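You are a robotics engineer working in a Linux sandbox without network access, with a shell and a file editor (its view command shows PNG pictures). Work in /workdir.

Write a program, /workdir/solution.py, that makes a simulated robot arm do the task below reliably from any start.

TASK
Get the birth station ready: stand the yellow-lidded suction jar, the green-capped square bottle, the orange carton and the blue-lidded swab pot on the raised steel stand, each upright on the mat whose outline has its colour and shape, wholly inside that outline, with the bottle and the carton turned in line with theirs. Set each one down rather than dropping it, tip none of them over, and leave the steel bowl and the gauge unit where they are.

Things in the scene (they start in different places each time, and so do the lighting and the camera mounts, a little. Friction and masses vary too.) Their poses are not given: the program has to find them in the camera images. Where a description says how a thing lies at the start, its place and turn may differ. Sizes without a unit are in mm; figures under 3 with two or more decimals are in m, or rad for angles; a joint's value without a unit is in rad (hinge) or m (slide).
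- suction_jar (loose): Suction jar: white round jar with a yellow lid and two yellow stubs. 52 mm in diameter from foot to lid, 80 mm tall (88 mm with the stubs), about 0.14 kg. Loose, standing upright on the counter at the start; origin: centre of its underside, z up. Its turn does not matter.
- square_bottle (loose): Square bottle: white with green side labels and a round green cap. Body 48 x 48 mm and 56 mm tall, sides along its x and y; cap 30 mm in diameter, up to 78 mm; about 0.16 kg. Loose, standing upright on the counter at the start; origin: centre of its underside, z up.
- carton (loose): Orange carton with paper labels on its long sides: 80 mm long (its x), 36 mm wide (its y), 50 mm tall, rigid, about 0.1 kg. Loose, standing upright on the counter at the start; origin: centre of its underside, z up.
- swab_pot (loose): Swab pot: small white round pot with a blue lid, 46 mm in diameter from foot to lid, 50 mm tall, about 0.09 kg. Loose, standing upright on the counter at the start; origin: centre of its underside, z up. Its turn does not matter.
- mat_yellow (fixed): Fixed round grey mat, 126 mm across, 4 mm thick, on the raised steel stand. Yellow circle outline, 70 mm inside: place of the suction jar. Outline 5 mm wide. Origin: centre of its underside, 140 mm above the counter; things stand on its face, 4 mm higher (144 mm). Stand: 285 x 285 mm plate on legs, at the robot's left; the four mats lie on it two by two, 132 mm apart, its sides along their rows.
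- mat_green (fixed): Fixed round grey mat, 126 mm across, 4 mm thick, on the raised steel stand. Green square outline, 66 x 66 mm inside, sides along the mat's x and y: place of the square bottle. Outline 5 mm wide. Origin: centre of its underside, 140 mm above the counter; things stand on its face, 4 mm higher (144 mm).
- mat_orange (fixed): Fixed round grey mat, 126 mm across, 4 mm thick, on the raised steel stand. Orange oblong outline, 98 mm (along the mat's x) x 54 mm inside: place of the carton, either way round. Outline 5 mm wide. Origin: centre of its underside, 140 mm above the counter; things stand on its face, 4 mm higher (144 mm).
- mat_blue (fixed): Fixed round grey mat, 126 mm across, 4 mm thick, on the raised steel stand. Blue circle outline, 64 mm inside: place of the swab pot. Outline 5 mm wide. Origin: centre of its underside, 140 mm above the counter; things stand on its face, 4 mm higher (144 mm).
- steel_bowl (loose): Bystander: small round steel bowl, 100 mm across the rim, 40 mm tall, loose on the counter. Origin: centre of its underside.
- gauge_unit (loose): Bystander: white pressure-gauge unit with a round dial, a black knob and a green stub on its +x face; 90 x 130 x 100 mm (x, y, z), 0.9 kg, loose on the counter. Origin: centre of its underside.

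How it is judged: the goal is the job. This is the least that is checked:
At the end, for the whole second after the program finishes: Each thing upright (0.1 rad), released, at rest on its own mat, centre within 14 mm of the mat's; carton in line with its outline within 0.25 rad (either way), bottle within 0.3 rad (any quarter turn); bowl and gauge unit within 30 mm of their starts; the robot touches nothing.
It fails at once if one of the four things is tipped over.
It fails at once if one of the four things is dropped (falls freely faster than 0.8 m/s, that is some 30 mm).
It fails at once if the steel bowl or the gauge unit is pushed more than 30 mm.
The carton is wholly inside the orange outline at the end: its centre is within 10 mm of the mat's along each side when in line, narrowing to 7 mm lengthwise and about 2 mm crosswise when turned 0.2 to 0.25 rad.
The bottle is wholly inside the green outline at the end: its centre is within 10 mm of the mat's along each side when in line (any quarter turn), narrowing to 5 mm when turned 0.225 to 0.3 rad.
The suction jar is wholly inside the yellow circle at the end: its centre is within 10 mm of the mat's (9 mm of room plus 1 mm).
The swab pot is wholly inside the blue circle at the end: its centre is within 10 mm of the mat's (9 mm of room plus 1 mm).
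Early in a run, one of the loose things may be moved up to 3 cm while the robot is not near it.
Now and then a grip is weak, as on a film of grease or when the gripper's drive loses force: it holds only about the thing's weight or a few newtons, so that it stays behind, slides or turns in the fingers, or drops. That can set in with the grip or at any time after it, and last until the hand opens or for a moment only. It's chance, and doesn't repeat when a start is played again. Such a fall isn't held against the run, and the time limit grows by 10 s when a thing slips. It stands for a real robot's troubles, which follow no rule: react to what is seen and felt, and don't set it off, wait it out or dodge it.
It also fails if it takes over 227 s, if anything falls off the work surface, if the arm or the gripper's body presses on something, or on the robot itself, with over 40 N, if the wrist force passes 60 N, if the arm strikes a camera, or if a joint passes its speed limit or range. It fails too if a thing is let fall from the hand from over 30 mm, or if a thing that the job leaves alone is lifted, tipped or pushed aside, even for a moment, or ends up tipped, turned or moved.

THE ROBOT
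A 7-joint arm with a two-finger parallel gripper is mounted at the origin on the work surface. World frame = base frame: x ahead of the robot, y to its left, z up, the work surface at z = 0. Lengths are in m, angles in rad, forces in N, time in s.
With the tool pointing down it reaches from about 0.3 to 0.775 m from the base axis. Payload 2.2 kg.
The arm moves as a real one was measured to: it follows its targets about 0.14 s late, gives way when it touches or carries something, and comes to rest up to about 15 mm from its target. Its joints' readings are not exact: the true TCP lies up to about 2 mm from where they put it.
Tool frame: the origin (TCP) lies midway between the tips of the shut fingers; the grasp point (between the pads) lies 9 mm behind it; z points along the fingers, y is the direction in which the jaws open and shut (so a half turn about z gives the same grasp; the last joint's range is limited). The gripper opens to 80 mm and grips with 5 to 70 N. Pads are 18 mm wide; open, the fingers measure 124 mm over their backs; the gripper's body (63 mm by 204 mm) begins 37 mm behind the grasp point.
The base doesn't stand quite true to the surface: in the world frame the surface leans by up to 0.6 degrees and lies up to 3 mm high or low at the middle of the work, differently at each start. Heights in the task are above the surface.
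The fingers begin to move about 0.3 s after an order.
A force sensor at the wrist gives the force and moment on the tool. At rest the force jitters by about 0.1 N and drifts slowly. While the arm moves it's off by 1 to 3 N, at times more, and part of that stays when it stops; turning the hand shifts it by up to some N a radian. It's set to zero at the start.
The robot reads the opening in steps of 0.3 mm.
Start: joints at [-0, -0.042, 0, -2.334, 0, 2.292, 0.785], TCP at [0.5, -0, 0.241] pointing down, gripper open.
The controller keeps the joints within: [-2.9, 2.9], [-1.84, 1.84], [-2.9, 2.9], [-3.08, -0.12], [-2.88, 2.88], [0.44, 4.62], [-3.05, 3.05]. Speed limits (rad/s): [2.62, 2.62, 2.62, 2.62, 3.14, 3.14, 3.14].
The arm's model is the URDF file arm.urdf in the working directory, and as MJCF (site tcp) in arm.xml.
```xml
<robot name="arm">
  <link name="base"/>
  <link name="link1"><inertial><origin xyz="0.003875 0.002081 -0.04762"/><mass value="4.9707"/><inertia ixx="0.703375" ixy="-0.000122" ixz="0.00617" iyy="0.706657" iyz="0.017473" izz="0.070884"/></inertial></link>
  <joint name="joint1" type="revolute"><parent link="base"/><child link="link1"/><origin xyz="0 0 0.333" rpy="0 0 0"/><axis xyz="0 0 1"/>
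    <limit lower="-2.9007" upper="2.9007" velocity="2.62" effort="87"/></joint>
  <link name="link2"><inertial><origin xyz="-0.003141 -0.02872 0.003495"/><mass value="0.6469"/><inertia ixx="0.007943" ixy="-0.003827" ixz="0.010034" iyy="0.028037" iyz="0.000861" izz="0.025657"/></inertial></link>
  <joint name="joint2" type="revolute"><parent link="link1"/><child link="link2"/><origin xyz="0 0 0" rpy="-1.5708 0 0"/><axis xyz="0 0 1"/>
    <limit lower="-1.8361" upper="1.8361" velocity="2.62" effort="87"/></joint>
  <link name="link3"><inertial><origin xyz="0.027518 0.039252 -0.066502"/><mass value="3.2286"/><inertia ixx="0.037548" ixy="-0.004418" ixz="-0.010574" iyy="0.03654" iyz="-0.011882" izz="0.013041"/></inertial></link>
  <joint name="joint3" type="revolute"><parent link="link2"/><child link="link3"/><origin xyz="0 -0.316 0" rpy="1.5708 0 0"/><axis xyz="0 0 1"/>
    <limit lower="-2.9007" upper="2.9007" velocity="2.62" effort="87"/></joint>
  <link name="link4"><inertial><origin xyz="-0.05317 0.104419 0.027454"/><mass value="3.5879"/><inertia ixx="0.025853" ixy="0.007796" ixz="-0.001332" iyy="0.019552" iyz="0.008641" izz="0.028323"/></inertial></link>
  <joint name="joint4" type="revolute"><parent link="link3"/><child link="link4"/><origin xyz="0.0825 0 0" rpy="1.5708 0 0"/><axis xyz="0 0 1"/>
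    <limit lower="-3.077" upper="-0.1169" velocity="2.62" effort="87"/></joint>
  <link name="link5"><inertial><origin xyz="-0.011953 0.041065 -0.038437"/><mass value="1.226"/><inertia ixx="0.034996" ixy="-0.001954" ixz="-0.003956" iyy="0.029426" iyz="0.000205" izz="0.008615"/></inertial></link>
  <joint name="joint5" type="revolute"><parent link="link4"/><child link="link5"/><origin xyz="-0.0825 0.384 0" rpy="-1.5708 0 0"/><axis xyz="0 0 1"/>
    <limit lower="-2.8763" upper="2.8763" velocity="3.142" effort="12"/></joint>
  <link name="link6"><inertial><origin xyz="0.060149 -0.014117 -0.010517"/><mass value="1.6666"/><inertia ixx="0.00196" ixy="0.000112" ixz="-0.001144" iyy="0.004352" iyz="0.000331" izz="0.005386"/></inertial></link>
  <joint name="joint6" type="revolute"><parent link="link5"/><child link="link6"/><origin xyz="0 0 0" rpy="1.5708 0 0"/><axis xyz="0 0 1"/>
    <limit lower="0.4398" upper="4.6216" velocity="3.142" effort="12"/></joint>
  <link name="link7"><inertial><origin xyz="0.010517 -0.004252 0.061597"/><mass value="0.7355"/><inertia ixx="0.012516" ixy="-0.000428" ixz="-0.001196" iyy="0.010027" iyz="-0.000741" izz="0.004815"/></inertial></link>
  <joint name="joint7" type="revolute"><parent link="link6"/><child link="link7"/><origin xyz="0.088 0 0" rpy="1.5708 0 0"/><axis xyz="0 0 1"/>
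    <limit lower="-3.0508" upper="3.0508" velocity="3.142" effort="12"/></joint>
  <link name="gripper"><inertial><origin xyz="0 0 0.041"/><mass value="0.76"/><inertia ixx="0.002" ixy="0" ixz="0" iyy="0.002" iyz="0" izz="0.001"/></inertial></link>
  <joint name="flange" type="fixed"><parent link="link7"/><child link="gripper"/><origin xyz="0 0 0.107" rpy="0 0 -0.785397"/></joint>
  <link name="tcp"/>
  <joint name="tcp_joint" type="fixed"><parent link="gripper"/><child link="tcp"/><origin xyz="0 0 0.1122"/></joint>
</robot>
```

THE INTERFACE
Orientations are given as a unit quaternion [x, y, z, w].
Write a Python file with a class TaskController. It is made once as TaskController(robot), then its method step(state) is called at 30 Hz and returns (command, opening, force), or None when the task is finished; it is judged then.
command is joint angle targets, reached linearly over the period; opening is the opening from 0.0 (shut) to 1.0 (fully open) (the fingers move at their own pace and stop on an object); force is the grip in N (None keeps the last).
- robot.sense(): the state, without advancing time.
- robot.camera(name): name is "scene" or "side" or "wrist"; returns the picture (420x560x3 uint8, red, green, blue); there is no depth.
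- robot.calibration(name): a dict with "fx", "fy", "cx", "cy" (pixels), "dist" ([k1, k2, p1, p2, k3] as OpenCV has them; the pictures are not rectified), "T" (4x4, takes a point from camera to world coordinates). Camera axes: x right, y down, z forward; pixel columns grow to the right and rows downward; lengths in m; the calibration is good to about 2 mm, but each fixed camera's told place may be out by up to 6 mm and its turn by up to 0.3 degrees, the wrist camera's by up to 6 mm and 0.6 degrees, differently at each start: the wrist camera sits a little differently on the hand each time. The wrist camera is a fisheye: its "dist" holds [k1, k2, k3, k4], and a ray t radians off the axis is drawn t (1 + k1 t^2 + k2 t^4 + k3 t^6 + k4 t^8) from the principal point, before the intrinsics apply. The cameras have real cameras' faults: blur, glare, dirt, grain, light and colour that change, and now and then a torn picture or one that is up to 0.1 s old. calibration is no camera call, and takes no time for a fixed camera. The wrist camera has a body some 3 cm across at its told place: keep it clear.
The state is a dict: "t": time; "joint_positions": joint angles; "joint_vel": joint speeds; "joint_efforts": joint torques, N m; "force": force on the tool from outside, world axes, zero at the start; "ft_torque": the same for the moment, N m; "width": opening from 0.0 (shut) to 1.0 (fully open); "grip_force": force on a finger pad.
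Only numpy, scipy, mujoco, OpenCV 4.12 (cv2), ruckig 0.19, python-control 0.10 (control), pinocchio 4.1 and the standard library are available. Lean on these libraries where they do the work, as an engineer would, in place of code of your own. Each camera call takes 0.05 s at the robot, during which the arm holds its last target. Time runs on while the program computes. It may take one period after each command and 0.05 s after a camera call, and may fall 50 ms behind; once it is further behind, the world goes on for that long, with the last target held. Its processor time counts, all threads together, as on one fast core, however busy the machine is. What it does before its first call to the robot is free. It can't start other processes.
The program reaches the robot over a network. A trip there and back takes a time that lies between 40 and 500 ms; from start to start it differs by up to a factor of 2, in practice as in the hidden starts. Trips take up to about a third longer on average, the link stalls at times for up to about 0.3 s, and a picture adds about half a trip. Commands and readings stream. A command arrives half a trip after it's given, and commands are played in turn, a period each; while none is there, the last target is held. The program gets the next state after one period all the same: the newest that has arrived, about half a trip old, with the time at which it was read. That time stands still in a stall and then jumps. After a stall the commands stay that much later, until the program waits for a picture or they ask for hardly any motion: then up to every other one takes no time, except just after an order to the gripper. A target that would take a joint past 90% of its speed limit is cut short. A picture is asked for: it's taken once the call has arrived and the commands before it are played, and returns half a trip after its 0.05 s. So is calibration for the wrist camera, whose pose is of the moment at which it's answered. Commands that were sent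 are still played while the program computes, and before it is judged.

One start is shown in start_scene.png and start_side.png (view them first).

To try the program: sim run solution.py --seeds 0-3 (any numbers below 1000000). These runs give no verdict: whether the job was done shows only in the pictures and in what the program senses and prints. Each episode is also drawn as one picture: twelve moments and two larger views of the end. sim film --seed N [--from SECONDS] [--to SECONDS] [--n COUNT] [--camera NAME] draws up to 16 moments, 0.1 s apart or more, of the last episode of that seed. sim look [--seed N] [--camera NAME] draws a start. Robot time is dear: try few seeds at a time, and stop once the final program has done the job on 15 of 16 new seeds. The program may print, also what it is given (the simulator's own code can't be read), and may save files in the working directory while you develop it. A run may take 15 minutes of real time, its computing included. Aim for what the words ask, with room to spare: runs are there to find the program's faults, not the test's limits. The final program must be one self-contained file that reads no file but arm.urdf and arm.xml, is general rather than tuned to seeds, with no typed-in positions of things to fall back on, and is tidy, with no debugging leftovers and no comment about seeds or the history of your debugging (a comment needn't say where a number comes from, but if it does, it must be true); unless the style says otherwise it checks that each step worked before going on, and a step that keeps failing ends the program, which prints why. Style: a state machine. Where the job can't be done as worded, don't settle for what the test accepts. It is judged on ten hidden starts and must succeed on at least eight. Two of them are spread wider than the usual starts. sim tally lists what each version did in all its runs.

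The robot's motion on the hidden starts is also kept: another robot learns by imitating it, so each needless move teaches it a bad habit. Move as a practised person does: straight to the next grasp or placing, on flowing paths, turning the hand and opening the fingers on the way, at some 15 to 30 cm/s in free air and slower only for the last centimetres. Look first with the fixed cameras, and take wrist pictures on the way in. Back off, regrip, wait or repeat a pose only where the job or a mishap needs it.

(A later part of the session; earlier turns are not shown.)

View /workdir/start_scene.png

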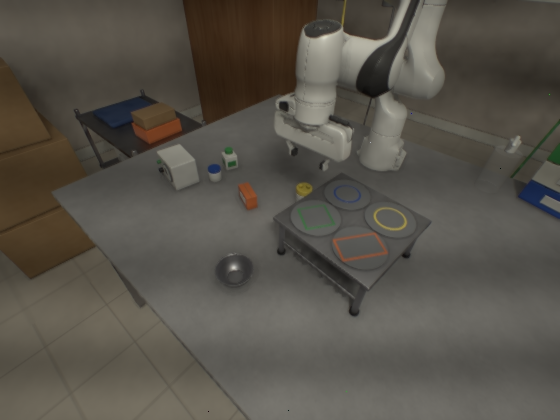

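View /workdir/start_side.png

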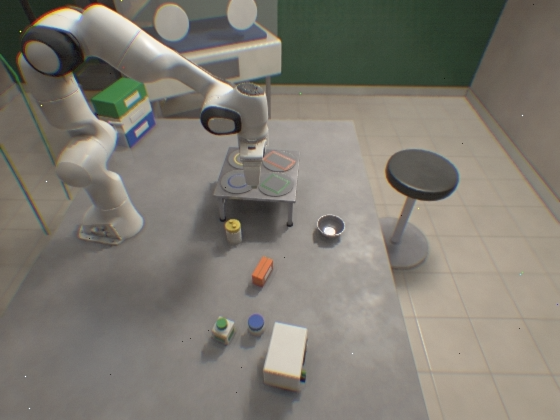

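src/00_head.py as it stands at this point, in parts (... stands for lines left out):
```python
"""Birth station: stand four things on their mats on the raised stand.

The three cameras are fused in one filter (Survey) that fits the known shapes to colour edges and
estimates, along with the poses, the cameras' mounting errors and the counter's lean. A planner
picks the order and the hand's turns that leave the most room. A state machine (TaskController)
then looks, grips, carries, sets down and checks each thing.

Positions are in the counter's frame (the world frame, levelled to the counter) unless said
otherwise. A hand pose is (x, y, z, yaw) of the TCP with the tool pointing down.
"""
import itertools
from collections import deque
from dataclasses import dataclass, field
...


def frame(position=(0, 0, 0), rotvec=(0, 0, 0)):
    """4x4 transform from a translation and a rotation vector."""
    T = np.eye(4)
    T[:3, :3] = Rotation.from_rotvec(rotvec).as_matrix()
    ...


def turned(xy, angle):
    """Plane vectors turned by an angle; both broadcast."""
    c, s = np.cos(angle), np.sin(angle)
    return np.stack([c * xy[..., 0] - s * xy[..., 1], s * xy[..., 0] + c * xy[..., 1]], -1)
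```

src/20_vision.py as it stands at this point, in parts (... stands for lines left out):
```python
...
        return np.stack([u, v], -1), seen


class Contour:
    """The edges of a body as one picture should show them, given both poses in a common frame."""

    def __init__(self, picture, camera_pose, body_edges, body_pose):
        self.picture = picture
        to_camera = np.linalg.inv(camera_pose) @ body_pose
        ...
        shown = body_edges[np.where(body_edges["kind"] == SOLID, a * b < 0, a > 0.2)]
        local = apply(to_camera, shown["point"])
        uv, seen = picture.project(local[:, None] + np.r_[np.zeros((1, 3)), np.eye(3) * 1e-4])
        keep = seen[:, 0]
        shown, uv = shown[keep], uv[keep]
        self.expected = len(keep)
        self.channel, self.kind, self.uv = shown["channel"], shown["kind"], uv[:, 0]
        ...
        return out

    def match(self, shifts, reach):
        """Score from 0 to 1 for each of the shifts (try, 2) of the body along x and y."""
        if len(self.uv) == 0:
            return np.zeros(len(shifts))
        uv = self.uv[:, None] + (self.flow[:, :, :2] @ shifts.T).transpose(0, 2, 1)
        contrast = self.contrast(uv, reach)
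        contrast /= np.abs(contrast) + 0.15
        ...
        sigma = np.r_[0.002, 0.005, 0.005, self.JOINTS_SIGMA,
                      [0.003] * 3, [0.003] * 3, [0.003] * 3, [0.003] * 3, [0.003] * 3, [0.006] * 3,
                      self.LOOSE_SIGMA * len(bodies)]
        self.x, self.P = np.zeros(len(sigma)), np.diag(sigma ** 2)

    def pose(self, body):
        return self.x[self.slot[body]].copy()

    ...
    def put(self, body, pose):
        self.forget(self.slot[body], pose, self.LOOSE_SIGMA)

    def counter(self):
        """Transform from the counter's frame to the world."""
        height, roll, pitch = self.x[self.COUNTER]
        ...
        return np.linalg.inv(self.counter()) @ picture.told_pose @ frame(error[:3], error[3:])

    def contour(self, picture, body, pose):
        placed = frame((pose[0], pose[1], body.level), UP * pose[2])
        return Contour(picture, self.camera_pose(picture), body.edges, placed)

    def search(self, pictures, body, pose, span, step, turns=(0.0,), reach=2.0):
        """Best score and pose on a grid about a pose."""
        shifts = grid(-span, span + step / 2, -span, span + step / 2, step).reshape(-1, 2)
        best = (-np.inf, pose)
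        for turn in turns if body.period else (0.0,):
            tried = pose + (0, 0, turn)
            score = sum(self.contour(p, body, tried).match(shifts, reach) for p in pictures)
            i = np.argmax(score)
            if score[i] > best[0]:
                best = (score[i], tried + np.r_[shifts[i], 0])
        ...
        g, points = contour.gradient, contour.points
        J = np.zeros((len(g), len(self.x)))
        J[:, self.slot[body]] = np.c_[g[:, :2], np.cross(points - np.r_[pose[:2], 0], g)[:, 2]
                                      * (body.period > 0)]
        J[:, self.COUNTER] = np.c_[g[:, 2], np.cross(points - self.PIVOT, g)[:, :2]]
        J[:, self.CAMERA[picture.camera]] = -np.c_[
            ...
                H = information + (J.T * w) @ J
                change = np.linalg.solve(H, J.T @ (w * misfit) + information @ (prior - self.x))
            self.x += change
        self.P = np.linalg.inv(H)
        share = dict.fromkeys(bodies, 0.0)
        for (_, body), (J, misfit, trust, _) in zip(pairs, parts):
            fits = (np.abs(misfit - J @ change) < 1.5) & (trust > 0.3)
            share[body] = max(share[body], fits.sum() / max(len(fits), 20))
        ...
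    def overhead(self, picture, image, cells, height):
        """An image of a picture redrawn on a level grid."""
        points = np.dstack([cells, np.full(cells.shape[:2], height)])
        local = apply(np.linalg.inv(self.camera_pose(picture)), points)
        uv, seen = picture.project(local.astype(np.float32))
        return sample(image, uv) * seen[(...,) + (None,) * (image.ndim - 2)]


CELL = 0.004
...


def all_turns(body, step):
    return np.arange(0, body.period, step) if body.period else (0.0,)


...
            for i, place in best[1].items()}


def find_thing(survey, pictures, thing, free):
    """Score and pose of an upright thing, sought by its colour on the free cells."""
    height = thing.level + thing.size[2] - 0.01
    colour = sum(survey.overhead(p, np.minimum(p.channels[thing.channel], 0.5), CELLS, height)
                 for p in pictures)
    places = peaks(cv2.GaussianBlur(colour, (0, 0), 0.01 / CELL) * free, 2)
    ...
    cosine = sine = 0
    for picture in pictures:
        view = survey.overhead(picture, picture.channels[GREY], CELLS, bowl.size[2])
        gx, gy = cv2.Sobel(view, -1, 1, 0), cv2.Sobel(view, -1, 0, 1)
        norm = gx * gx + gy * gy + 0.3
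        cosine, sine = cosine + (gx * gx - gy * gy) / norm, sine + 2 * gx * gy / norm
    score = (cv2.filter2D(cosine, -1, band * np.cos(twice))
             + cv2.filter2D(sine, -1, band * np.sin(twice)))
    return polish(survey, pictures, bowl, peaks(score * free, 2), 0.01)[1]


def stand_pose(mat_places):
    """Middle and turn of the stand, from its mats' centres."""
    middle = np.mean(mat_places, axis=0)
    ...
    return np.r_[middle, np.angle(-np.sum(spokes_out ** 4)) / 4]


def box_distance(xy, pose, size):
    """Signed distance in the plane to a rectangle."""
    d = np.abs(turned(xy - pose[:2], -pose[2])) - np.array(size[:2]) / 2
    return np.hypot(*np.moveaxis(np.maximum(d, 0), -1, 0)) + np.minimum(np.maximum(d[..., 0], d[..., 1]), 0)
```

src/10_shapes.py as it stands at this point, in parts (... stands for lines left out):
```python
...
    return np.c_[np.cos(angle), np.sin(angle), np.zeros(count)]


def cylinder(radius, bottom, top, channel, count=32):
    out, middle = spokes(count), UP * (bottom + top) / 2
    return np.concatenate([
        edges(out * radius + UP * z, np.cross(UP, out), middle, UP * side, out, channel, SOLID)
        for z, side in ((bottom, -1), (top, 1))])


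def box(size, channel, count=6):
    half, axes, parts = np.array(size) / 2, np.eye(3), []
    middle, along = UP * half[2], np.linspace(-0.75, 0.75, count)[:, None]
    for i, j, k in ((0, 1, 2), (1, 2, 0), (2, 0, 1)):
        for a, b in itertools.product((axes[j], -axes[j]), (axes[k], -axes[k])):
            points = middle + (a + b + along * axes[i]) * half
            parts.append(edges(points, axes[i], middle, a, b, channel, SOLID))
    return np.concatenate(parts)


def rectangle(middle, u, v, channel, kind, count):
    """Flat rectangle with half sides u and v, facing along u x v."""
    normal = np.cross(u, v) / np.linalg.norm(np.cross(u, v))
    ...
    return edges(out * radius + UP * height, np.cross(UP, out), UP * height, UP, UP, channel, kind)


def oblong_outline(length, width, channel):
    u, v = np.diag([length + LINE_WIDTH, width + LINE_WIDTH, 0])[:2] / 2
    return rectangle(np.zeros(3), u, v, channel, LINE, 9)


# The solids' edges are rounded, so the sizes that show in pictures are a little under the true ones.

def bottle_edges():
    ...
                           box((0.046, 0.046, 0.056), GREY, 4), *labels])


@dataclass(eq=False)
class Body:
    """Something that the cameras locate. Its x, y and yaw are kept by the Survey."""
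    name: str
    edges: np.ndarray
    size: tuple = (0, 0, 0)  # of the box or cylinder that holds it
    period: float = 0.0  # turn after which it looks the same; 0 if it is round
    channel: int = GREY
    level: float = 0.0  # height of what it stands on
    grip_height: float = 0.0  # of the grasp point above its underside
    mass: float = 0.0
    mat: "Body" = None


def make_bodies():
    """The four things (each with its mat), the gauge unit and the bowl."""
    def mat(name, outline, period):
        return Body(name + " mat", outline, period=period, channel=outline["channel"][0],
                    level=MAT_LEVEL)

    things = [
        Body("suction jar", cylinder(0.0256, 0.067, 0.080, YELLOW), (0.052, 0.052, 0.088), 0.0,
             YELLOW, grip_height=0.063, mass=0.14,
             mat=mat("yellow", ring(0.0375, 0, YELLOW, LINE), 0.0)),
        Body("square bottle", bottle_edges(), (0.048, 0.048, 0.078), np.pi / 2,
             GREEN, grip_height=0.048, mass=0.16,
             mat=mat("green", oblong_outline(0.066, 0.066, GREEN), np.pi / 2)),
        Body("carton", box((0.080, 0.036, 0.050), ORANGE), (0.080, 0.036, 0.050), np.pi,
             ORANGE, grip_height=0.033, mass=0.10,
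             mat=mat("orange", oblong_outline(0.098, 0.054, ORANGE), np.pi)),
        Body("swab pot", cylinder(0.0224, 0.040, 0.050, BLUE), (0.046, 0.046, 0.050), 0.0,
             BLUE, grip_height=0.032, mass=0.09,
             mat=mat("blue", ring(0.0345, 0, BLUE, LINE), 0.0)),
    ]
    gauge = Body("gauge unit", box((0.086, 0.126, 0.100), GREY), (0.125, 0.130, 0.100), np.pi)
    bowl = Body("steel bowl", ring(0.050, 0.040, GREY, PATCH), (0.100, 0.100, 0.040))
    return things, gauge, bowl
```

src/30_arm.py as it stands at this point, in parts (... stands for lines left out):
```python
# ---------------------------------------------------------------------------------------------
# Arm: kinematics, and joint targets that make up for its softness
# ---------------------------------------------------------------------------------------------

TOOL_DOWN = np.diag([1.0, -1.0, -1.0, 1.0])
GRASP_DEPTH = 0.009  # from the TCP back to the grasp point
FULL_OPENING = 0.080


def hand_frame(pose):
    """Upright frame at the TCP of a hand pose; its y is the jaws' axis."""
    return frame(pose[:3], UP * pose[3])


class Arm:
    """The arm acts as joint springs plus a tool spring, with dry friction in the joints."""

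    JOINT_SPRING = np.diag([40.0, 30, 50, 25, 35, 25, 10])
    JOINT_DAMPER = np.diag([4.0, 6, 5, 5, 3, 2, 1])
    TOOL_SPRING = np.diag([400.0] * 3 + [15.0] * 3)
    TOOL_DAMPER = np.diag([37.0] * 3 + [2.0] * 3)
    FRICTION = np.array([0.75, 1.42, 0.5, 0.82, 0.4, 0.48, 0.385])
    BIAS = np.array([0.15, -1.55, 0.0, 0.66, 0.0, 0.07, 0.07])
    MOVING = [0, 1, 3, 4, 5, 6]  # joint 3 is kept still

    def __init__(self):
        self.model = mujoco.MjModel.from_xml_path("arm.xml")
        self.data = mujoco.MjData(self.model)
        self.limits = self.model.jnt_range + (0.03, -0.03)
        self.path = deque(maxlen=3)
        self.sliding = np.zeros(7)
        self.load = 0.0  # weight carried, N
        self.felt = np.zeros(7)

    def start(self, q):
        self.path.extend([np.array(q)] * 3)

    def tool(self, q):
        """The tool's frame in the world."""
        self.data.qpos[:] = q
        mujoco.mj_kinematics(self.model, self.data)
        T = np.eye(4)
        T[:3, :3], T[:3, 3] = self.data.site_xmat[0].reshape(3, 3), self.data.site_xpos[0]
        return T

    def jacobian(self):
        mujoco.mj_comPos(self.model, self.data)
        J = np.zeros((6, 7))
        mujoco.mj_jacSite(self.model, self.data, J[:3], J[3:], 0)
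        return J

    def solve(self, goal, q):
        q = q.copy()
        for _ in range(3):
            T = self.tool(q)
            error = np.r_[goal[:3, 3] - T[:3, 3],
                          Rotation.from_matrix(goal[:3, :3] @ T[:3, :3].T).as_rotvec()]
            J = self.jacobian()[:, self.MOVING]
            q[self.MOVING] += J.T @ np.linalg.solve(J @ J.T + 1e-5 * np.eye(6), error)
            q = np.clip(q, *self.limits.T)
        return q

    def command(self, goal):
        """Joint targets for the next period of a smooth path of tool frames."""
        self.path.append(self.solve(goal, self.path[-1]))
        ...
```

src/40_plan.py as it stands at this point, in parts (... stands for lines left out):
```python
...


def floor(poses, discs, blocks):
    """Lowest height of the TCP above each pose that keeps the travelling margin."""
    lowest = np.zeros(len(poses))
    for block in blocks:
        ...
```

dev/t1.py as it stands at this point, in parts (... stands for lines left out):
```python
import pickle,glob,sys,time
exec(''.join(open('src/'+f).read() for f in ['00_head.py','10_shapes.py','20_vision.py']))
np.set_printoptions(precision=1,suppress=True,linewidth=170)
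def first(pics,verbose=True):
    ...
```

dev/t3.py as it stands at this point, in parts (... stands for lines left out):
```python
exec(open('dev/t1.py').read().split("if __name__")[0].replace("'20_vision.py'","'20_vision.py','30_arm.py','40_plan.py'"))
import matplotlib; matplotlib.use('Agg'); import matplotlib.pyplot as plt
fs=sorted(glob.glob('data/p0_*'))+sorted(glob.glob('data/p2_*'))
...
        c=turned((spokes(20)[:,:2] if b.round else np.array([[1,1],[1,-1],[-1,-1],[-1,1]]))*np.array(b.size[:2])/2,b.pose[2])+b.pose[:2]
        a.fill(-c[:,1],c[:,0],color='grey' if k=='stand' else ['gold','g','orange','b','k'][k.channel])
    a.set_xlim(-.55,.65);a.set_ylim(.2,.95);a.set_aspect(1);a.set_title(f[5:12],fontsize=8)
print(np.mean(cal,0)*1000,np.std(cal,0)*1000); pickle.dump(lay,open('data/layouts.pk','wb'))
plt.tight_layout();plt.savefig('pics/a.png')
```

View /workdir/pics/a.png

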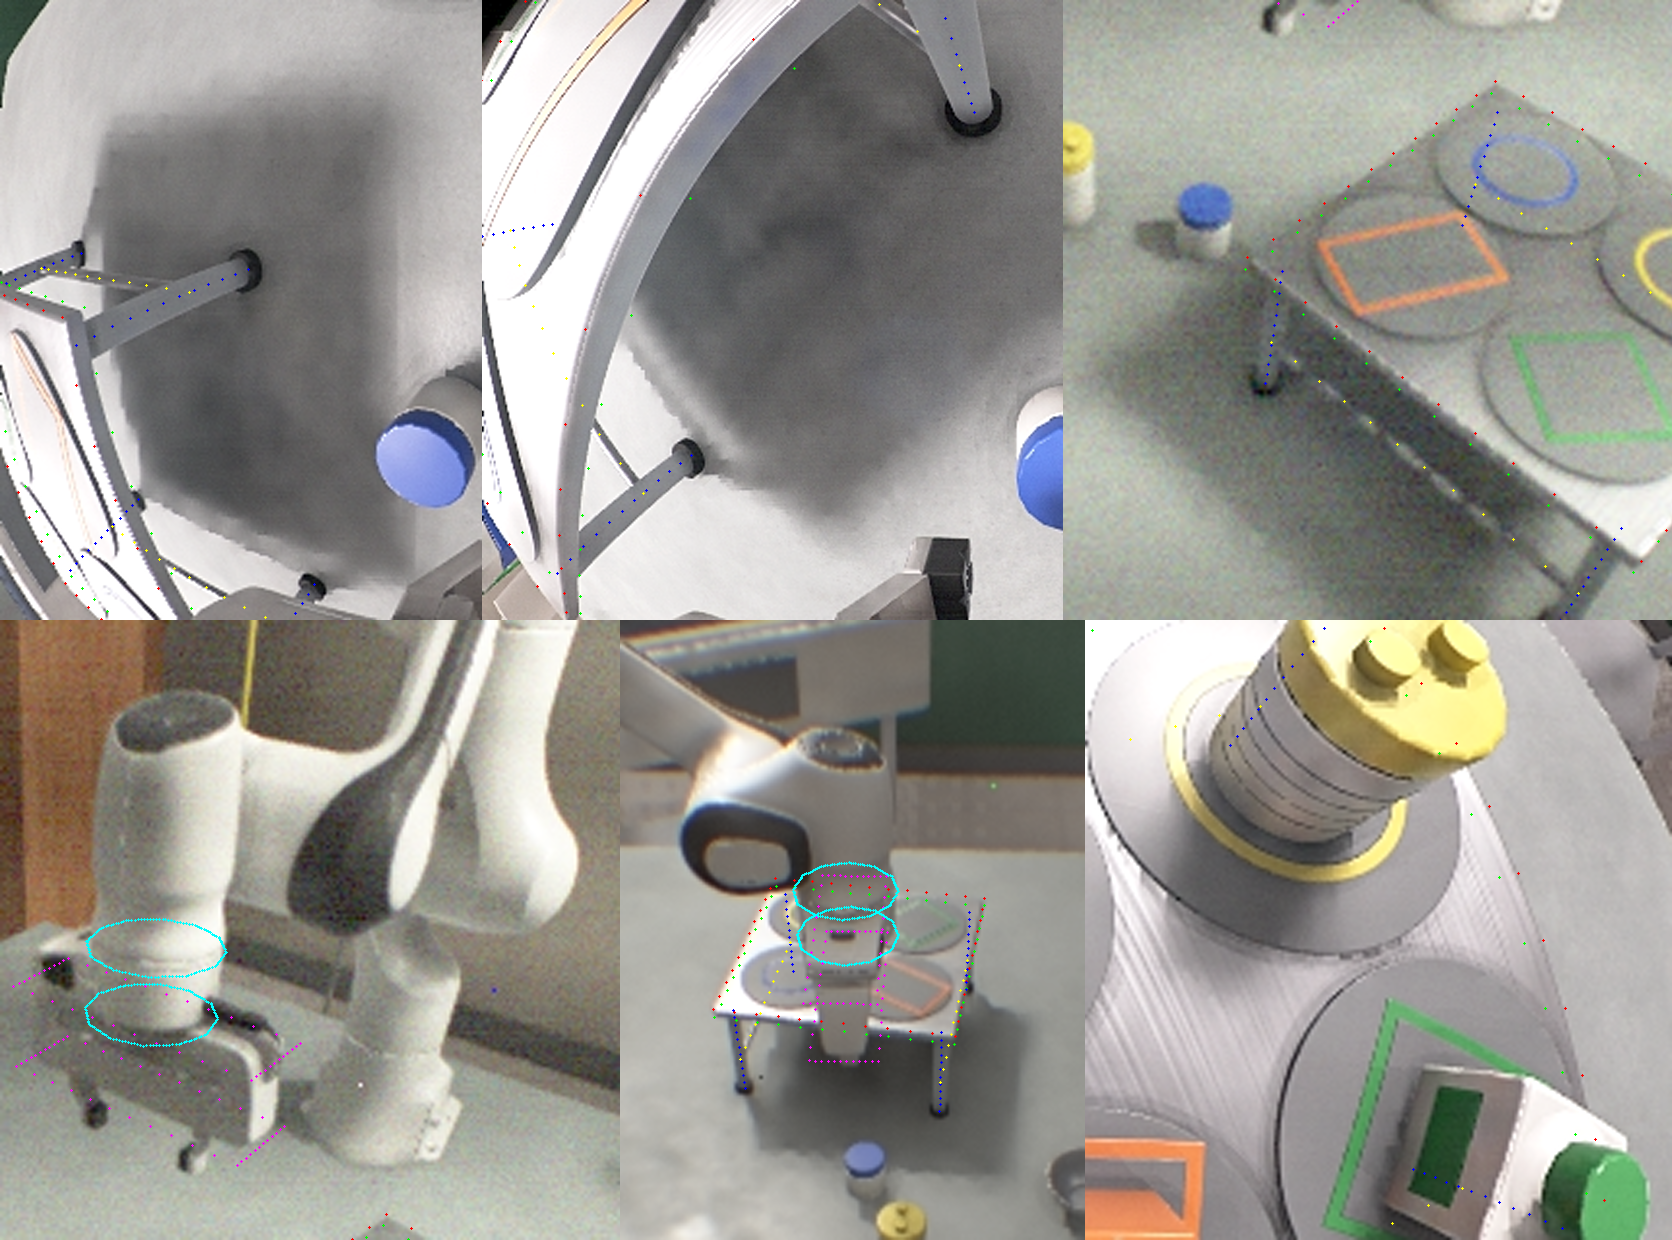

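```bash
cd /workdir; cat > src/00_head.py <<'E'
"""Birth station: stand four things on their mats on the raised stand.

The three cameras are fused in one filter (Survey) that fits the known shapes to edges in the
pictures and estimates, along with the poses, the cameras' mounting errors and the counter's lean.
A planner picks the order of work and grips that leave the hand room. A state machine
(TaskController) looks at, grips, carries, sets down and checks each thing.

Positions are in the counter's frame (the world frame, levelled to the counter) unless said
otherwise. A body's pose is (x, y, yaw). A hand pose is (x, y, z, yaw, lean) of the TCP: the hand
frame has z up the back of the hand, x towards the camera and y along the jaws, and leans about y.
"""
import itertools
from collections import Counter, deque
from dataclasses import dataclass, field
from enum import Enum, auto

import cv2
import mujoco
import numpy as np
import ruckig
from scipy.ndimage import gaussian_filter1d, maximum_filter1d
from scipy.spatial.transform import Rotation

cv2.setNumThreads(1)

DT = 1 / 30
UP = np.array([0.0, 0.0, 1.0])

STAND_SIDE = 0.285
PLATE_LEVEL = 0.140
MAT_LEVEL = 0.144
MAT_PITCH = 0.132
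WORK_AREA = (0.2, 0.94, -0.68, 0.62)  # x and y limits of the search for things


def frame(position=(0, 0, 0), rotvec=(0, 0, 0)):
    """4x4 transform from a translation and a rotation vector."""
    T = np.eye(4)
    T[:3, :3] = Rotation.from_rotvec(rotvec).as_matrix()
    T[:3, 3] = position
    return T


def frames(poses):
    """Transforms of hand poses (..., 5)."""
    poses = np.asarray(poses, float)
    yaw, lean = poses[..., 3], poses[..., 4]
    cy, sy, cl, sl = np.cos(yaw), np.sin(yaw), np.cos(lean), np.sin(lean)
    T = np.zeros(poses.shape[:-1] + (4, 4))
    T[..., 0, 0], T[..., 0, 1], T[..., 0, 2] = cy * cl, -sy, cy * sl
    T[..., 1, 0], T[..., 1, 1], T[..., 1, 2] = sy * cl, cy, sy * sl
    T[..., 2, 0], T[..., 2, 2] = -sl, cl
    T[..., :3, 3], T[..., 3, 3] = poses[..., :3], 1
    return T


def poses_of(T):
    """Hand poses of transforms (..., 4, 4) whose y is level."""
    yaw, lean = np.arctan2(-T[..., 0, 1], T[..., 1, 1]), np.arctan2(-T[..., 2, 0], T[..., 2, 2])
    return np.concatenate([T[..., :3, 3], yaw[..., None], lean[..., None]], -1)


def apply(T, points):
    return points @ np.swapaxes(T[..., :3, :3], -1, -2) + T[..., None, :3, 3]


def wrap(angle, period=2 * np.pi):
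    return (angle + period / 2) % period - period / 2


def turned(xy, angle):
    """Plane vectors turned by an angle; both broadcast."""
    c, s = np.cos(angle), np.sin(angle)
    return np.stack([c * xy[..., 0] - s * xy[..., 1], s * xy[..., 0] + c * xy[..., 1]], -1)


def box_distance(points, pose, size):
    """Signed distance in the plane to a rectangle."""
    x, y = points[..., 0] - float(pose[0]), points[..., 1] - float(pose[1])
    c, s = float(np.cos(pose[2])), float(np.sin(pose[2]))
    return corner_distance(np.abs(c * x + s * y) - size[0] / 2, np.abs(c * y - s * x) - size[1] / 2)


def corner_distance(a, b):
    """Signed distance to a right-angled corner, given those to its two sides."""
    return np.sqrt(np.maximum(a, 0) ** 2 + np.maximum(b, 0) ** 2) + np.minimum(np.maximum(a, b), 0)


E
python - <<'E'
s=open('src/10_shapes.py').read()
a=s.index('def cylinder'); b=s.index('def box(')
s=s[:a]+'''def cylinder(radius, bottom, top, channel, count=32):
    out, middle = spokes(count), UP * (bottom + top) / 2
    return np.concatenate([
        edges(out * radius + UP * z, np.cross(UP, out), middle, UP * side, out, channel, SOLID)
        for z, side in ((bottom, -1), (top, 1))])


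def lidded_pot(radius, lid_bottom, top, channel):
    """Coloured lid on a white body, of which the foot and the sides show."""
    out = spokes(48)
    left, right = (apply(frame(rotvec=UP * side * np.pi / 48), out) for side in (-1, 1))
    sides = [edges(out * radius + UP * z, UP, UP * z, left, right, GREY, SOLID)
             for z in np.linspace(0.006, lid_bottom - 0.006, 4)]
    foot = cylinder(radius - 0.001, 0, lid_bottom, GREY, 16)[:16]
    return np.concatenate([cylinder(radius, lid_bottom, top, channel), foot, *sides])


'''+s[b:]
a=s.index('@dataclass')
s=s[:a]+'''def bottle_labels():
    pass
'''*0+'''@dataclass(eq=False)
class Body:
    """Something that the cameras locate. Its x, y and yaw are kept by the Survey."""
    name: str
    edges: np.ndarray
    size: tuple = (0, 0, 0)  # of the box or cylinder that holds it, upright
    period: float = 0.0  # turn about its own z after which it looks the same; 0 if it is round
    channel: int = GREY
    level: float = 0.0  # height of what it rests on
    lying: bool = False  # on its side, with its top towards its yaw
    mass: float = 0.0
    mat: "Body" = None
    grips: list = field(default_factory=list)

    @property
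    def yaw_period(self):
        return 2 * np.pi if self.lying else self.period

    @property
    def extent(self):
        return self.size[::-1] if self.lying else self.size

    def frame(self, pose):
        T = frames((pose[0], pose[1], self.level, pose[2], 0))
        if self.lying:
            return T @ frames((-self.size[2] / 2, 0, self.size[0] / 2, 0, np.pi / 2))
        return T


def make_bodies():
    """The four things (each with its mat), the gauge unit and the bowl."""
    def mat(name, outline, inside, period):
        return Body(name + " mat", outline, inside, period, outline["channel"][0], MAT_LEVEL)

    def round_mat(name, channel, inside):
        return mat(name, ring((inside + LINE_WIDTH) / 2, 0, channel, LINE), (inside, inside), 0.0)

    def oblong_mat(name, channel, inside, period):
        u, v = np.diag(np.r_[np.add(inside, LINE_WIDTH), 0])[:2] / 2
        return mat(name, rectangle(np.zeros(3), u, v, channel, LINE, 9), inside, period)

    things = [
        Body("suction jar", lidded_pot(0.0256, 0.067, 0.080, YELLOW), (0.052, 0.052, 0.088), 0.0,
             YELLOW, mass=0.14, mat=round_mat("yellow", YELLOW, 0.070), grips=jar_grips()),
        Body("square bottle", bottle_edges(), (0.048, 0.048, 0.078), np.pi / 2, GREEN, mass=0.16,
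             mat=oblong_mat("green", GREEN, (0.066, 0.066), np.pi / 2), grips=bottle_grips()),
        Body("carton", box((0.080, 0.036, 0.050), ORANGE), (0.080, 0.036, 0.050), np.pi, ORANGE,
             mass=0.10, mat=oblong_mat("orange", ORANGE, (0.098, 0.054), np.pi),
             grips=carton_grips()),
        Body("swab pot", lidded_pot(0.0224, 0.040, 0.050, BLUE), (0.046, 0.046, 0.050), 0.0, BLUE,
             mass=0.09, mat=round_mat("blue", BLUE, 0.064), grips=pot_grips()),
    ]
    gauge = Body("gauge unit", box((0.086, 0.126, 0.100), GREY), (0.096, 0.130, 0.100), np.pi)
    bowl = Body("steel bowl", ring(0.050, 0.040, GREY, PATCH), (0.100, 0.100, 0.040))
    return things, gauge, bowl


'''
a=s.index('def oblong_outline'); b=s.index("# The solids' edges")
s=s[:a]+s[b:]
a=s.index('@dataclass')
s=s[:a]+'''# ---------------------------------------------------------------------------------------------
# The things and the ways to grip them
# ---------------------------------------------------------------------------------------------

GRASP_DEPTH = 0.009  # from the TCP back to the grasp point
FULL_OPENING = 0.080
LEANS = np.radians([0, -15, 15, -30, 30, -45, 45, -58, 58])


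@dataclass
class Grip:
    """A way to hold a thing: where the grasp point lies in its frame, and the hand's turn."""
    width: float
    height: float
    lean: float
    cost: float = 0.0  # 0 for the plain grip; the others are for tight places
    shift: float = 0.0  # along the thing's x
    turn: float = 0.0
    twist: float = 0.0  # further turn of the open hand, which the closing jaws take out

    def __post_init__(self):
        self.cost += 2 * abs(self.lean) + 20 * abs(self.shift) + 5 * abs(self.twist)
        self.opening = FULL_OPENING if self.twist else min(FULL_OPENING, self.width + 0.026)
        self.taking, self.holding = (
            frames((self.shift, 0, self.height, turn, self.lean)) @ frames((0, 0, -GRASP_DEPTH, 0, 0))
            for turn in (self.turn + self.twist, self.turn))


def jar_grips():
    return [Grip(0.052, 0.065 if lean else 0.063, lean) for lean in LEANS]


def pot_grips():
    return [Grip(0.046, height, lean, cost) for height, cost in ((0.032, 0), (0.042, 0.5))
            for lean in LEANS]


def bottle_grips():
    by_body = [Grip(0.048, 0.050 if lean else 0.048, lean) for lean in LEANS]
    by_cap = [Grip(0.030, 0.073, lean, 1.5, turn=turn) for lean in LEANS
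              for turn in np.radians(np.arange(0, 90, 15))]
    return by_body + by_cap


def carton_grips():
    grips = [Grip(0.036, 0.033, 0.0)]
    for lean, shift, twist in itertools.product(LEANS, (-0.022, 0, 0.022),
                                                np.radians([0, -18, 18, -35, 35])):
        # The palm, 37 mm behind the grasp point, has to clear the carton's top corner.
        corner = 0.011 * np.cos(lean) + 0.040 * abs(np.sin(lean)) - shift * np.sin(lean)
        if corner < 0.031 and (abs(twist) < 0.4 or shift * lean >= 0):
            grips.append(Grip(0.036, 0.039, lean, 0.3, shift * (0.7 if twist else 1), twist=twist))
    return grips


'''+s[a:]
open('src/10_shapes.py','w').write(s)

s=open('src/20_vision.py').read()
a=s.index('def box_distance'); s=s[:a]
s=s.replace('''    def __init__(self, picture, camera_pose, body_edges, body_pose):''','''    def __init__(self, picture, camera_pose, body_edges, body_pose, stand=None):''')
s=s.replace('''        keep = seen[:, 0]
''','''        keep = seen[:, 0] & ~behind_stand(apply(body_pose, shown["point"]), camera_pose, stand)
''')
s=s.replace('''class Contour:''','''def behind_stand(points, camera_pose, stand):
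    """Which points the stand's plate hides from a camera."""
    eye = camera_pose[:3, 3]
    if stand is None or eye[2] < PLATE_LEVEL:
        return np.zeros(points.shape[:-1], bool)
    share = (eye[2] - PLATE_LEVEL) / np.maximum(eye[2] - points[..., 2:], 1e-6)
    crossing = eye + share * (points - eye)
    return (share[..., 0] < 1) & (box_distance(crossing, stand, (STAND_SIDE, STAND_SIDE)) < 0.003)


class Contour:''')
s=s.replace('''(try, 2) of the body along x and y."""''','''(try, axes) of the body."""''')
s=s.replace("self.flow[:, :, :2] @ shifts.T","self.flow[:, :, :shifts.shape[1]] @ shifts.T")
s=s.replace('''        self.x, self.P = np.zeros(len(sigma)), np.diag(sigma ** 2)
''','''        self.x, self.P = np.zeros(len(sigma)), np.diag(sigma ** 2)
        self.stand = None  # its pose, once the mats are found
''')
s=s.replace('''        placed = frame((pose[0], pose[1], body.level), UP * pose[2])
        return Contour(picture, self.camera_pose(picture), body.edges, placed)
''','''        return Contour(picture, self.camera_pose(picture), body.edges, body.frame(pose), self.stand)
''')
s=s.replace('''        best = (-np.inf, pose)
        for turn in turns if body.period else (0.0,):
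            tried = pose + (0, 0, turn)
            score = sum(self.contour(p, body, tried).match(shifts, reach) for p in pictures)
''','''        views = [(picture, self.camera_pose(picture)) for picture in pictures]
        best = (-np.inf, pose)
        for turn in turns if body.yaw_period else (0.0,):
            tried = pose + (0, 0, turn)
            score = sum(Contour(*view, body.edges, body.frame(tried), self.stand).match(shifts, reach)
                        for view in views)
''')
s=s.replace("(body.period > 0)","(body.yaw_period > 0)").replace("np.arange(0, body.period, step) if body.period","np.arange(0, body.yaw_period, step) if body.yaw_period")
s=s.replace('''        local = apply(np.linalg.inv(self.camera_pose(picture)), points)
        uv, seen = picture.project(local.astype(np.float32))
        return sample(image, uv) * seen[(...,) + (None,) * (image.ndim - 2)]
''','''        camera = self.camera_pose(picture)
        uv, seen = picture.project(apply(np.linalg.inv(camera), points).astype(np.float32))
        return sample(image, uv) * (seen & ~behind_stand(points, camera, self.stand))
''')
s=s.replace('''        self.P = np.linalg.inv(H)
''','''        self.P = np.linalg.inv(H)
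        self.locate_stand()
''')
s=s.replace('''    def counter(self):''','''    def locate_stand(self):
        places = np.array([self.pose(body.mat)[:2] for body in self.slot if body.mat])
        middle = places.mean(0)
        self.stand = np.r_[middle, np.angle(-np.sum(((places - middle) @ (1, 1j)) ** 4)) / 4]

    def counter(self):''')
a=s.index('def stand_pose'); s=s[:a]
s=s.replace('''        gx, gy = cv2.Sobel(view, -1, 1, 0), cv2.Sobel(view, -1, 0, 1)
''','''        inside = cv2.erode(view, np.ones((3, 3))) > 0
        gx, gy = cv2.Sobel(view, -1, 1, 0) * inside, cv2.Sobel(view, -1, 0, 1) * inside
''').replace("peaks(score * free, 2), 0.01","peaks(score * free, 4), 0.01")
s=s.replace('''def find_thing(survey, pictures, thing, free):
    """Score and pose of an upright thing, sought by its colour on the free cells."""
    height = thing.level + thing.size[2] - 0.01
''','''def find_thing(survey, pictures, thing, free=1.0):
    """Score and pose of a thing resting as it says, sought by its colour on the free cells."""
    height = thing.level + thing.extent[2] - 0.01
''')
open('src/20_vision.py','w').write(s)

s=open('src/30_arm.py').read()
a=s.index('GRASP_DEPTH'); b=s.index('class Arm')
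s=s[:a]+'\n\n'+s[b:]
s=s.replace("TOOL_DOWN = np.diag([1.0, -1.0, -1.0, 1.0])","TOOL = np.diag([1.0, -1.0, -1.0, 1.0])  # between the hand's frame and the tool's")
s=s.replace("    MOVING = [0, 1, 3, 4, 5, 6]  # joint 3 is kept still\n","    POSTURE = np.array([0, 0, 1.0, 0, 0.6, 0, 0])  # joints 3 and 5 are kept near zero\n")
a=s.index('    def solve'); b=s.index('    def command')
s=s[:a]+'''    def solve(self, goal, q, steps=2):
        """Joint angles near q that put the tool at a goal frame."""
        for _ in range(steps):
            T = self.tool(q)
            error = np.r_[goal[:3, 3] - T[:3, 3],
                          Rotation.from_matrix(goal[:3, :3] @ T[:3, :3].T).as_rotvec()]
            J = self.jacobian()
            H = 1e6 * J.T @ J + np.diag(self.POSTURE + 3.0)
            change = np.linalg.solve(H, 1e6 * J.T @ error - self.POSTURE * q)
            q = np.clip(q + change / max(1, np.abs(change).max() / 0.5), *self.limits.T)
        return q

    def reaches(self, poses):
        """Whether the arm can go on through hand poses, clear of its limits and without a flip."""
        q = self.path[-1]
        here = poses_of(self.tool(q) @ TOOL)
        here[3] += 2 * np.pi * round((q[0] + 0.785 - q[6] - here[3]) / (2 * np.pi))
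        for pose in poses:
            count = int(np.linalg.norm((pose - here) / (0.08, 0.08, 0.08, 0.3, 0.2))) + 2
            for between in np.linspace(here, pose, count)[1:]:
                before, q = q, self.solve(frames(between) @ TOOL, q, 3)
                spare = np.minimum(q - self.limits[:, 0], self.limits[:, 1] - q).min()
                if spare < 0.06 or q[3] > -0.6 or np.abs(q - before).max() > 0.9:
                    return False
            here = pose
        return True

'''+s[b:]
open('src/30_arm.py','w').write(s)
E
cat > src/40_plan.py <<'E'
# ---------------------------------------------------------------------------------------------
# Planning: room for the hand, grips and the order of work
# ---------------------------------------------------------------------------------------------

MARGIN = 0.018  # kept from everything when travelling
AMPLE = 0.014  # room at a grip that needs no improving
SLIDE_OUT = 0.085  # sideways way in and out, for a thing under the stand's edge
YAW_RANGE = (-2.1, 3.4)  # of the hand, relative to the base's heading


def shell(length, width, heights, spacing=0.019, radius=0.010):
    """Balls (x, y, z, radius) that line the sides of a box at some heights."""
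    xs, ys = (np.linspace(radius - side / 2, side / 2 - radius, int(side / spacing) + 1)
              for side in (length, width))
    return [(x, y, z, radius) for x in xs for y in ys for z in heights
            if x in xs[[0, -1]] or y in ys[[0, -1]]]


HAND = np.array(
    shell(0.063, 0.204, (0.056, 0.079, 0.102), 0.022)  # gripper's body
    + [(0, y, z, 0.022) for y in (-0.07, 0.07) for z in (0.12, 0.145)]  # its plug and the grip bar
    + [(x, y, 0.122, 0.012) for x, y, _ in spokes(10) * 0.035] + [(0, 0, 0.15, 0.047)]  # flange
    + [(0.0724, 0.0186, 0.092, 0.023), (0.045, 0.0186, 0.095, 0.02)]  # camera
    + [(0, 0, z, 0.052) for z in (0.19, 0.23, 0.27)])  # housing of the last joint


def finger_balls(opening):
    return np.array([(0, side * (opening / 2 + radius - 0.001), z, radius) for side in (-1, 1)
                     for z, radius in ((0.009, 0.010), (0.022, 0.012), (0.038, 0.013))])


def thing_balls(thing):
    """Balls that line a thing, in its own frame."""
    heights = (0.010, thing.size[2] - 0.010)
    if thing.period:
        return np.array(shell(*thing.size[:2], heights))
    return np.array([(x, y, z, 0.010) for x, y, _ in spokes(10) * (thing.size[0] / 2 - 0.010)
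                     for z in heights])


def moved(T, balls):
    """Balls (..., ball, 4) taken through transforms (..., 4, 4)."""
    centres = apply(T, balls[..., :3])
    return np.concatenate([centres, np.broadcast_to(balls[..., 3:], centres.shape[:-1] + (1,))], -1)


def hand_balls(poses, extra):
    """Balls (pose, ball, 4) for the hand and wrist at poses, with extra ones in the hand's frame."""
    T = frames(poses)
    back = T[:, :3, 2]
    inward = -poses[:, :3] * (1, 1, 0) / np.linalg.norm(poses[:, :2], axis=1, keepdims=True) + 0.8 * UP
    inward -= back * np.sum(inward * back, 1, keepdims=True)
    inward /= np.linalg.norm(inward, axis=1, keepdims=True)
    joint = poses[:, :3] + 0.219 * back + 0.088 * inward
    wrist = joint[:, None] + np.cross(inward, back)[:, None] * np.array([[-0.035], [0.01], [0.055]])
    wrist = np.dstack([wrist, np.full(wrist.shape[:2], 0.058)])
    return np.concatenate([moved(T, HAND), wrist, moved(T, extra)], 1).astype(np.float32)


@dataclass
class Block:
    """An obstacle: an upright box or cylinder between two heights."""
    pose: np.ndarray
    size: tuple
    bottom: float
    top: float
    round: bool = False

    def distance(self, points):
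        if self.round:
            return np.hypot(points[..., 0] - float(self.pose[0]),
                            points[..., 1] - float(self.pose[1])) - self.size[0] / 2
        return box_distance(points, self.pose, self.size)

    def room(self, balls, all_the_way_up=True):
        """Least gap to each set of balls (set, ball, 4)."""
        vertical = balls[..., 2] - self.top
        if not all_the_way_up:
            vertical = np.maximum(vertical, self.bottom - balls[..., 2])
        return np.min(corner_distance(self.distance(balls), vertical) - balls[..., 3], -1)


def block_of(body, pose):
    return Block(pose, body.extent, body.level, body.level + body.extent[2], not body.yaw_period)


def placed_block(thing, survey):
    return Block(survey.pose(thing.mat), thing.size, MAT_LEVEL, MAT_LEVEL + thing.size[2],
                 not thing.period)


def fixed_blocks(survey, gauge, bowl):
    """The stand (plate, legs and cross-bars), the gauge unit with its knobs, and the bowl."""
    def on_stand(x, y):
        return survey.stand + np.r_[turned(np.array([x, y]), survey.stand[2]), 0]

    blocks = [Block(survey.stand, (STAND_SIDE, STAND_SIDE), 0.131, MAT_LEVEL)]
    for x in (-0.125, 0.125):
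        blocks.append(Block(on_stand(x, 0), (0.01, 0.25), 0.0, 0.055))
        blocks += [Block(on_stand(x, y), (0.02, 0.02), 0.0, 0.135, True) for y in (-0.125, 0.125)]
    return blocks + [block_of(gauge, survey.pose(gauge)), block_of(bowl, survey.pose(bowl)),
                     Block(survey.pose(gauge), (0.126, 0.130), 0.0, 0.06)]


def clearance(balls, blocks, all_the_way_up=True):
    """Least room (up to 5 cm) around each set of balls."""
    room = np.full(len(balls), 0.05)
    if len(balls):
        middle = balls[..., :2].mean((0, 1))
        reach = np.max(np.linalg.norm(balls[..., :2] - middle, axis=-1) + balls[..., 3]) + 0.05
        lowest = np.min(balls[..., 2] - balls[..., 3])
        for block in blocks:
            if block.distance(middle) < reach and block.top > lowest - 0.05:
                room = np.minimum(room, block.room(balls, all_the_way_up))
    return room


def floor(poses, extra, blocks):
    """Lowest height of the TCP above each pose that keeps the travelling margin."""
    balls = hand_balls(poses, extra)
    below = poses[:, 2:3] - balls[..., 2] + balls[..., 3] + MARGIN
    tops = np.zeros(below.shape, np.float32)
    for block in blocks:
        tops = np.maximum(tops, block.top * (block.distance(balls) < balls[..., 3] + MARGIN))
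    return np.max(tops + below, 1)


def hand_poses(thing, at, in_thing):
    """Hand poses for hand frames in_thing, on a thing at a frame or any frame that looks the same.

    Returns the poses and, for each, the index of its hand frame.
    """
    turns = np.arange(0, 6.28, thing.period or np.pi / 18)
    T = at @ frames(turns[:, None] * (0, 0, 0, 1, 0))[:, None] @ in_thing
    usable = (np.abs(T[..., 2, 1]) < 0.08) & (T[..., 2, 2] > 0.4)
    poses, index = poses_of(T[usable]), np.nonzero(usable)[1]
    least = np.arctan2(at[1, 3], at[0, 3]) + YAW_RANGE[0]
    poses[:, 3] = least + (poses[:, 3] - least) % (2 * np.pi)
    within = poses[:, 3] < least + YAW_RANGE[1] - YAW_RANGE[0]
    return poses[within], index[within]


def slid_out(poses, distance):
    """Hand poses moved level, away from where the fingers point."""
    out = np.array(poses)
    away = np.stack([np.cos(out[..., 3]), np.sin(out[..., 3])], -1) * np.sign(out[..., 4:])
    out[..., :2] += distance * away
    return out


def grip_room(poses, opening, carried, blocks, slide=0.0):
    """Room on the way to and from hand poses; carried are the thing's balls in the hand's frame."""
    fingers = np.array([finger_balls(width) for width in np.unique(opening)])
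    fingers = fingers[np.unique(opening, return_inverse=True)[1]]
    extra = np.concatenate([fingers, carried], 1)
    balls = hand_balls(slid_out(poses, slide), extra)
    own = balls[:, :-carried.shape[1]]
    room = np.minimum(clearance(balls, blocks), np.min(own[..., 2] - own[..., 3], 1) + 0.004)
    for part in (0, 0.25, 0.6) if slide else ():
        live = room > -0.01
        balls = hand_balls(slid_out(poses[live], slide * part), extra[live])
        room[live] = np.minimum(room[live], clearance(balls, blocks, False))
    return room


def crowding(room):
    """Cost of having little room; costs are in radians of turning, roughly."""
    return 2 * np.clip(1 - room / 0.02, 0, None) ** 2 + 10 * np.clip(1 - room / 0.008, 0, None)


def turning(yaw, to):
    return 0.5 * np.abs(to - yaw) + 0.25 * (to - yaw) ** 2 + 0.03 * np.abs(to)


@dataclass
class Job:
    thing: Body
    grip: Grip
    take: np.ndarray  # hand poses at the grip and at the mat
    place: np.ndarray
    slide: float
    room: float
    cost: float


def grip_options(thing, survey, grips):
    """Hand poses, grip indices, openings and carried balls, at the thing and at its mat."""
    holding = np.array([grip.holding for grip in grips])
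    carried = moved(np.linalg.inv(holding), thing_balls(thing))
    opening = np.array([grip.opening for grip in grips])
    taking = np.array([grip.taking for grip in grips])
    take, i = hand_poses(thing, thing.frame(survey.pose(thing)), taking)
    place, j = hand_poses(thing, thing.mat.frame(survey.pose(thing.mat)), holding)
    return ((take, i, opening[i], moved(np.linalg.inv(taking), thing_balls(thing))[i]),
            (place, j, opening[j], carried[j][:, 1::2]))


def choose_grip(thing, survey, blocks, hand, arm):
    """The cheapest reachable way to take a thing to its mat, trying plain grips first."""
    best = None
    for cheapest, dearest, slide in ((0, 0, 0.0), (0.01, 2.1, 0.0), (2.1, 9, 0.0), (0.9, 9, SLIDE_OUT)):
        grips = [grip for grip in thing.grips
                 if cheapest <= grip.cost <= dearest and (abs(grip.lean) > 0.5 or not slide)]
        if not grips:
            continue
        (take, i, *take_shape), (place, j, *place_shape) = grip_options(thing, survey, grips)
        if len(take) == 0:
            continue
        take_room = grip_room(take, *take_shape, blocks, slide)
        good = take_room >= min(take_room.max() - 0.01, AMPLE)
        take, i, take_room = take[good], i[good], take_room[good]
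        good = np.isin(j, i)
        place, j = place[good], j[good]
        place_room = grip_room(place, *(part[good] for part in place_shape), blocks)
        cost = turning(hand[3], take[:, 3]) + crowding(take_room) + 10 * slide
        cost += np.array([grip.cost for grip in grips])[i]
        cost = cost[:, None] + turning(take[:, 3:4], place[:, 3]) + crowding(place_room)
        cost[i[:, None] != j] = np.inf
        for _ in range(25 if cost.size else 0):
            a, b = np.unravel_index(np.argmin(cost), cost.shape)
            if cost[a, b] >= (best.cost if best else np.inf):
                break
            if not arm.reaches([take[a]]):
                cost[np.abs(take[:, 3:] - take[a, 3:]).sum(1) < 0.2] = np.inf
            elif not arm.reaches([take[a], place[b]]):
                cost[:, np.abs(place[:, 3:] - place[b, 3:]).sum(1) < 0.2] = np.inf
            else:
                best = Job(thing, grips[i[a]], take[a], place[b], slide,
                           min(take_room[a], place_room[b]), cost[a, b])
        if best and best.room >= AMPLE:
            break
    return best


def choose_order(todo, survey, fixed, hand):
    """The order of work in which plain grips have the most room and need the least turning."""
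    options, awkward = {}, {}
    for thing in todo:
        others = [other for other in todo if other is not thing]
        options[thing] = []
        for poses, _, opening, carried in grip_options(thing, survey, thing.grips[:1]):
            if len(poses) == 0:
                poses, opening = np.array([[*survey.pose(thing)[:2], 0.03, hand[3], 0]]), [FULL_OPENING]
            balls = hand_balls(poses, finger_balls(opening[0]))
            room = clearance(balls, fixed)
            awkward.setdefault(thing, thing.lying or room.max() < AMPLE)
            options[thing].append((poses, room - min(0, room.max() - AMPLE), {
                other: [clearance(balls, [block]) for block in
                        (block_of(other, survey.pose(other)), placed_block(other, survey))]
                for other in others}))

    def total(order):
        cost, yaws = np.zeros(1), hand[3:4]
        for n, thing in enumerate(order):
            for poses, room, gaps in options[thing]:
                room = np.min([room] + [gap[other in order[:n]] for other, gap in gaps.items()], 0)
                cost = np.min(cost + turning(yaws, poses[:, 3:4]), 1) + crowding(room)
                yaws = poses[:, 3]
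            line = np.linspace(survey.pose(thing)[:2], survey.pose(thing.mat)[:2], 12)
            cost += 0.4 * sum(placed_block(done, survey).distance(line).min() < 0.06
                              for done in order[:n]) + 1.5 * n * awkward[thing]
        return cost.min() + np.linalg.norm(survey.pose(order[0])[:2] - hand[:2])

    return min(itertools.permutations(todo), key=total)


E
cat > dev/mc.py <<'E'
import pickle,glob,sys,time
exec(''.join(open('src/'+f).read() for f in ['00_head.py','10_shapes.py','20_vision.py','30_arm.py','40_plan.py']))
np.set_printoptions(precision=2,suppress=True,linewidth=170)
lay=pickle.load(open('data/layouts.pk','rb')); rng=np.random.default_rng(1)
Q0=np.array([0,-0.042,0,-2.334,0,2.292,0.785]); arm=Arm(); bad=0;n=0;tm=[]
for rep in range(int(sys.argv[1])):
  for li,L in enumerate(lay):
    L=np.array(L)
    if li==10: L[9]=[.79,-.05,0]
    if li==35: L[1]=[.59,.025,.3]
    if rep:
        L[:4]=L[rng.permutation(4)]; L[:4,2]=rng.uniform(0,6.28,4); k=rng.integers(4); a=rng.uniform(0,6.28); L[k,:2]+=.02*np.array([np.cos(a),np.sin(a)])
    things,gauge,bowl=make_bodies(); B=things+[t.mat for t in things]+[gauge,bowl]; S=Survey(B)
    for b,p in zip(B,L): S.put(b,p)
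    S.locate_stand(); fixed=fixed_blocks(S,gauge,bowl); todo=list(things); hand=np.array([.5,0,.24,0,0]); arm.start(Q0); msg=[];worst=1
    if any(clearance(moved(t.frame(S.pose(t)),thing_balls(t))[None],fixed+[block_of(o,S.pose(o)) for o in things if o is not t],False)[0]<.004 for t in things): continue
    while todo:
        t0=time.process_time()
        done=[block_of(t,S.pose(t)) for t in things if t not in todo]
        jobs=[]
        for th in choose_order(todo,S,fixed+done,hand):
            job=choose_grip(th,S,fixed+[block_of(t,S.pose(t)) for t in things if t is not th],hand,arm)
            if job: jobs.append(job)
            if job and job.room>.006: break
        tm.append(time.process_time()-t0)
        if not jobs: msg.append('NONE '+th.name); worst=-1; break
        job=max(jobs,key=lambda j:j.room); th=job.thing; g=job.grip; worst=min(worst,job.room)
        if g.cost or job.room<.01: msg.append('%s room %.0f lean %.0f h %.0f sh %.0f tw %.0f slide %.0f yaw %.1f>%.1f'%(th.name,job.room*1e3,np.degrees(g.lean),g.height*1e3,g.shift*1e3,np.degrees(g.twist),job.slide*1e3,job.take[3],job.place[3]))
        todo.remove(th); th.level=MAT_LEVEL; S.put(th,S.pose(th.mat)); 
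        q=arm.path[-1]
        for p in np.r_[np.linspace(hand,job.take,12),np.linspace(job.take,job.place,12)]: q=arm.solve(frames(p)@TOOL,q,4)
        arm.start(q); hand=job.place
    n+=1; bad+=worst<.003
    if msg and (rep==0 or worst<.005): print(rep,li,'BAD' if worst<.003 else '',msg)
print(bad,n,np.percentile(tm,[50,90,99]))
E
OMP_NUM_THREADS=1 python dev/mc.py 6
```

```text
0 2  ['square bottle room 23 lean -30 h 50 sh 0 tw 0 slide 0 yaw 1.1>1.6']
0 3  ['carton room 8 lean 0 h 33 sh 0 tw 0 slide 0 yaw 1.2>2.5']
0 5  ['square bottle room 13 lean 30 h 50 sh 0 tw 0 slide 0 yaw -1.4>-1.1']
0 7  ['swab pot room 17 lean 30 h 32 sh 0 tw 0 slide 85 yaw -1.4>-1.4']
0 9  ['carton room 12 lean -15 h 39 sh -15 tw 35 slide 0 yaw -1.2>0.5']
0 12  ['carton room 9 lean 0 h 39 sh 22 tw 0 slide 0 yaw 1.0>-0.2']
0 13  ['square bottle room 9 lean -45 h 50 sh 0 tw 0 slide 0 yaw 1.3>1.9']
0 14  ['carton room 15 lean 0 h 39 sh 22 tw 0 slide 0 yaw -0.8>0.1']
0 20  ['carton room 24 lean 0 h 39 sh -22 tw 0 slide 0 yaw 1.2>0.4']
0 21  ['square bottle room 15 lean 30 h 50 sh 0 tw 0 slide 0 yaw -1.0>-1.5']
0 22  ['carton room 25 lean 0 h 39 sh 22 tw 0 slide 0 yaw -1.4>0.5']
0 23  ['carton room 19 lean -15 h 39 sh -22 tw 0 slide 0 yaw 1.0>-0.3']
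0 24  ['square bottle room 8 lean 0 h 48 sh 0 tw 0 slide 0 yaw -1.6>-1.7']
0 26  ['square bottle room 16 lean -15 h 50 sh 0 tw 0 slide 0 yaw -0.7>-0.2']
0 27  ['carton room 19 lean -15 h 39 sh -22 tw 0 slide 0 yaw -0.1>-0.3']
0 33  ['suction jar room 22 lean 30 h 65 sh 0 tw 0 slide 85 yaw -1.6>-1.6']
0 34  ['carton room 16 lean 0 h 39 sh 22 tw 0 slide 0 yaw 1.2>0.7']
0 35 BAD ['square bottle room -68 lean 0 h 48 sh 0 tw 0 slide 0 yaw -1.3>-0.3']
1 35 BAD ['carton room -15 lean 30 h 39 sh 15 tw 35 slide 85 yaw -2.0>-0.5']
2 7  ['carton room 4 lean -45 h 39 sh -15 tw -35 slide 85 yaw 1.9>-0.0']
2 35  ['square bottle room 5 lean -58 h 73 sh 0 tw 0 slide 85 yaw 1.7>1.5']
3 33 BAD ['carton room -12 lean 30 h 39 sh 0 tw 18 slide 85 yaw -0.0>0.3']
4 4 BAD ['carton room 14 lean -30 h 39 sh -22 tw 0 slide 0 yaw -0.2>-0.3', 'NONE suction jar']
4 35 BAD ['carton room 9 lean 15 h 39 sh 22 tw 0 slide 0 yaw -0.1>-0.5', 'suction jar room 1 lean 58 h 65 sh 0 tw 0 slide 85 yaw -1.3>0.5']
5 216 [0.02 0.06 0.11]
```

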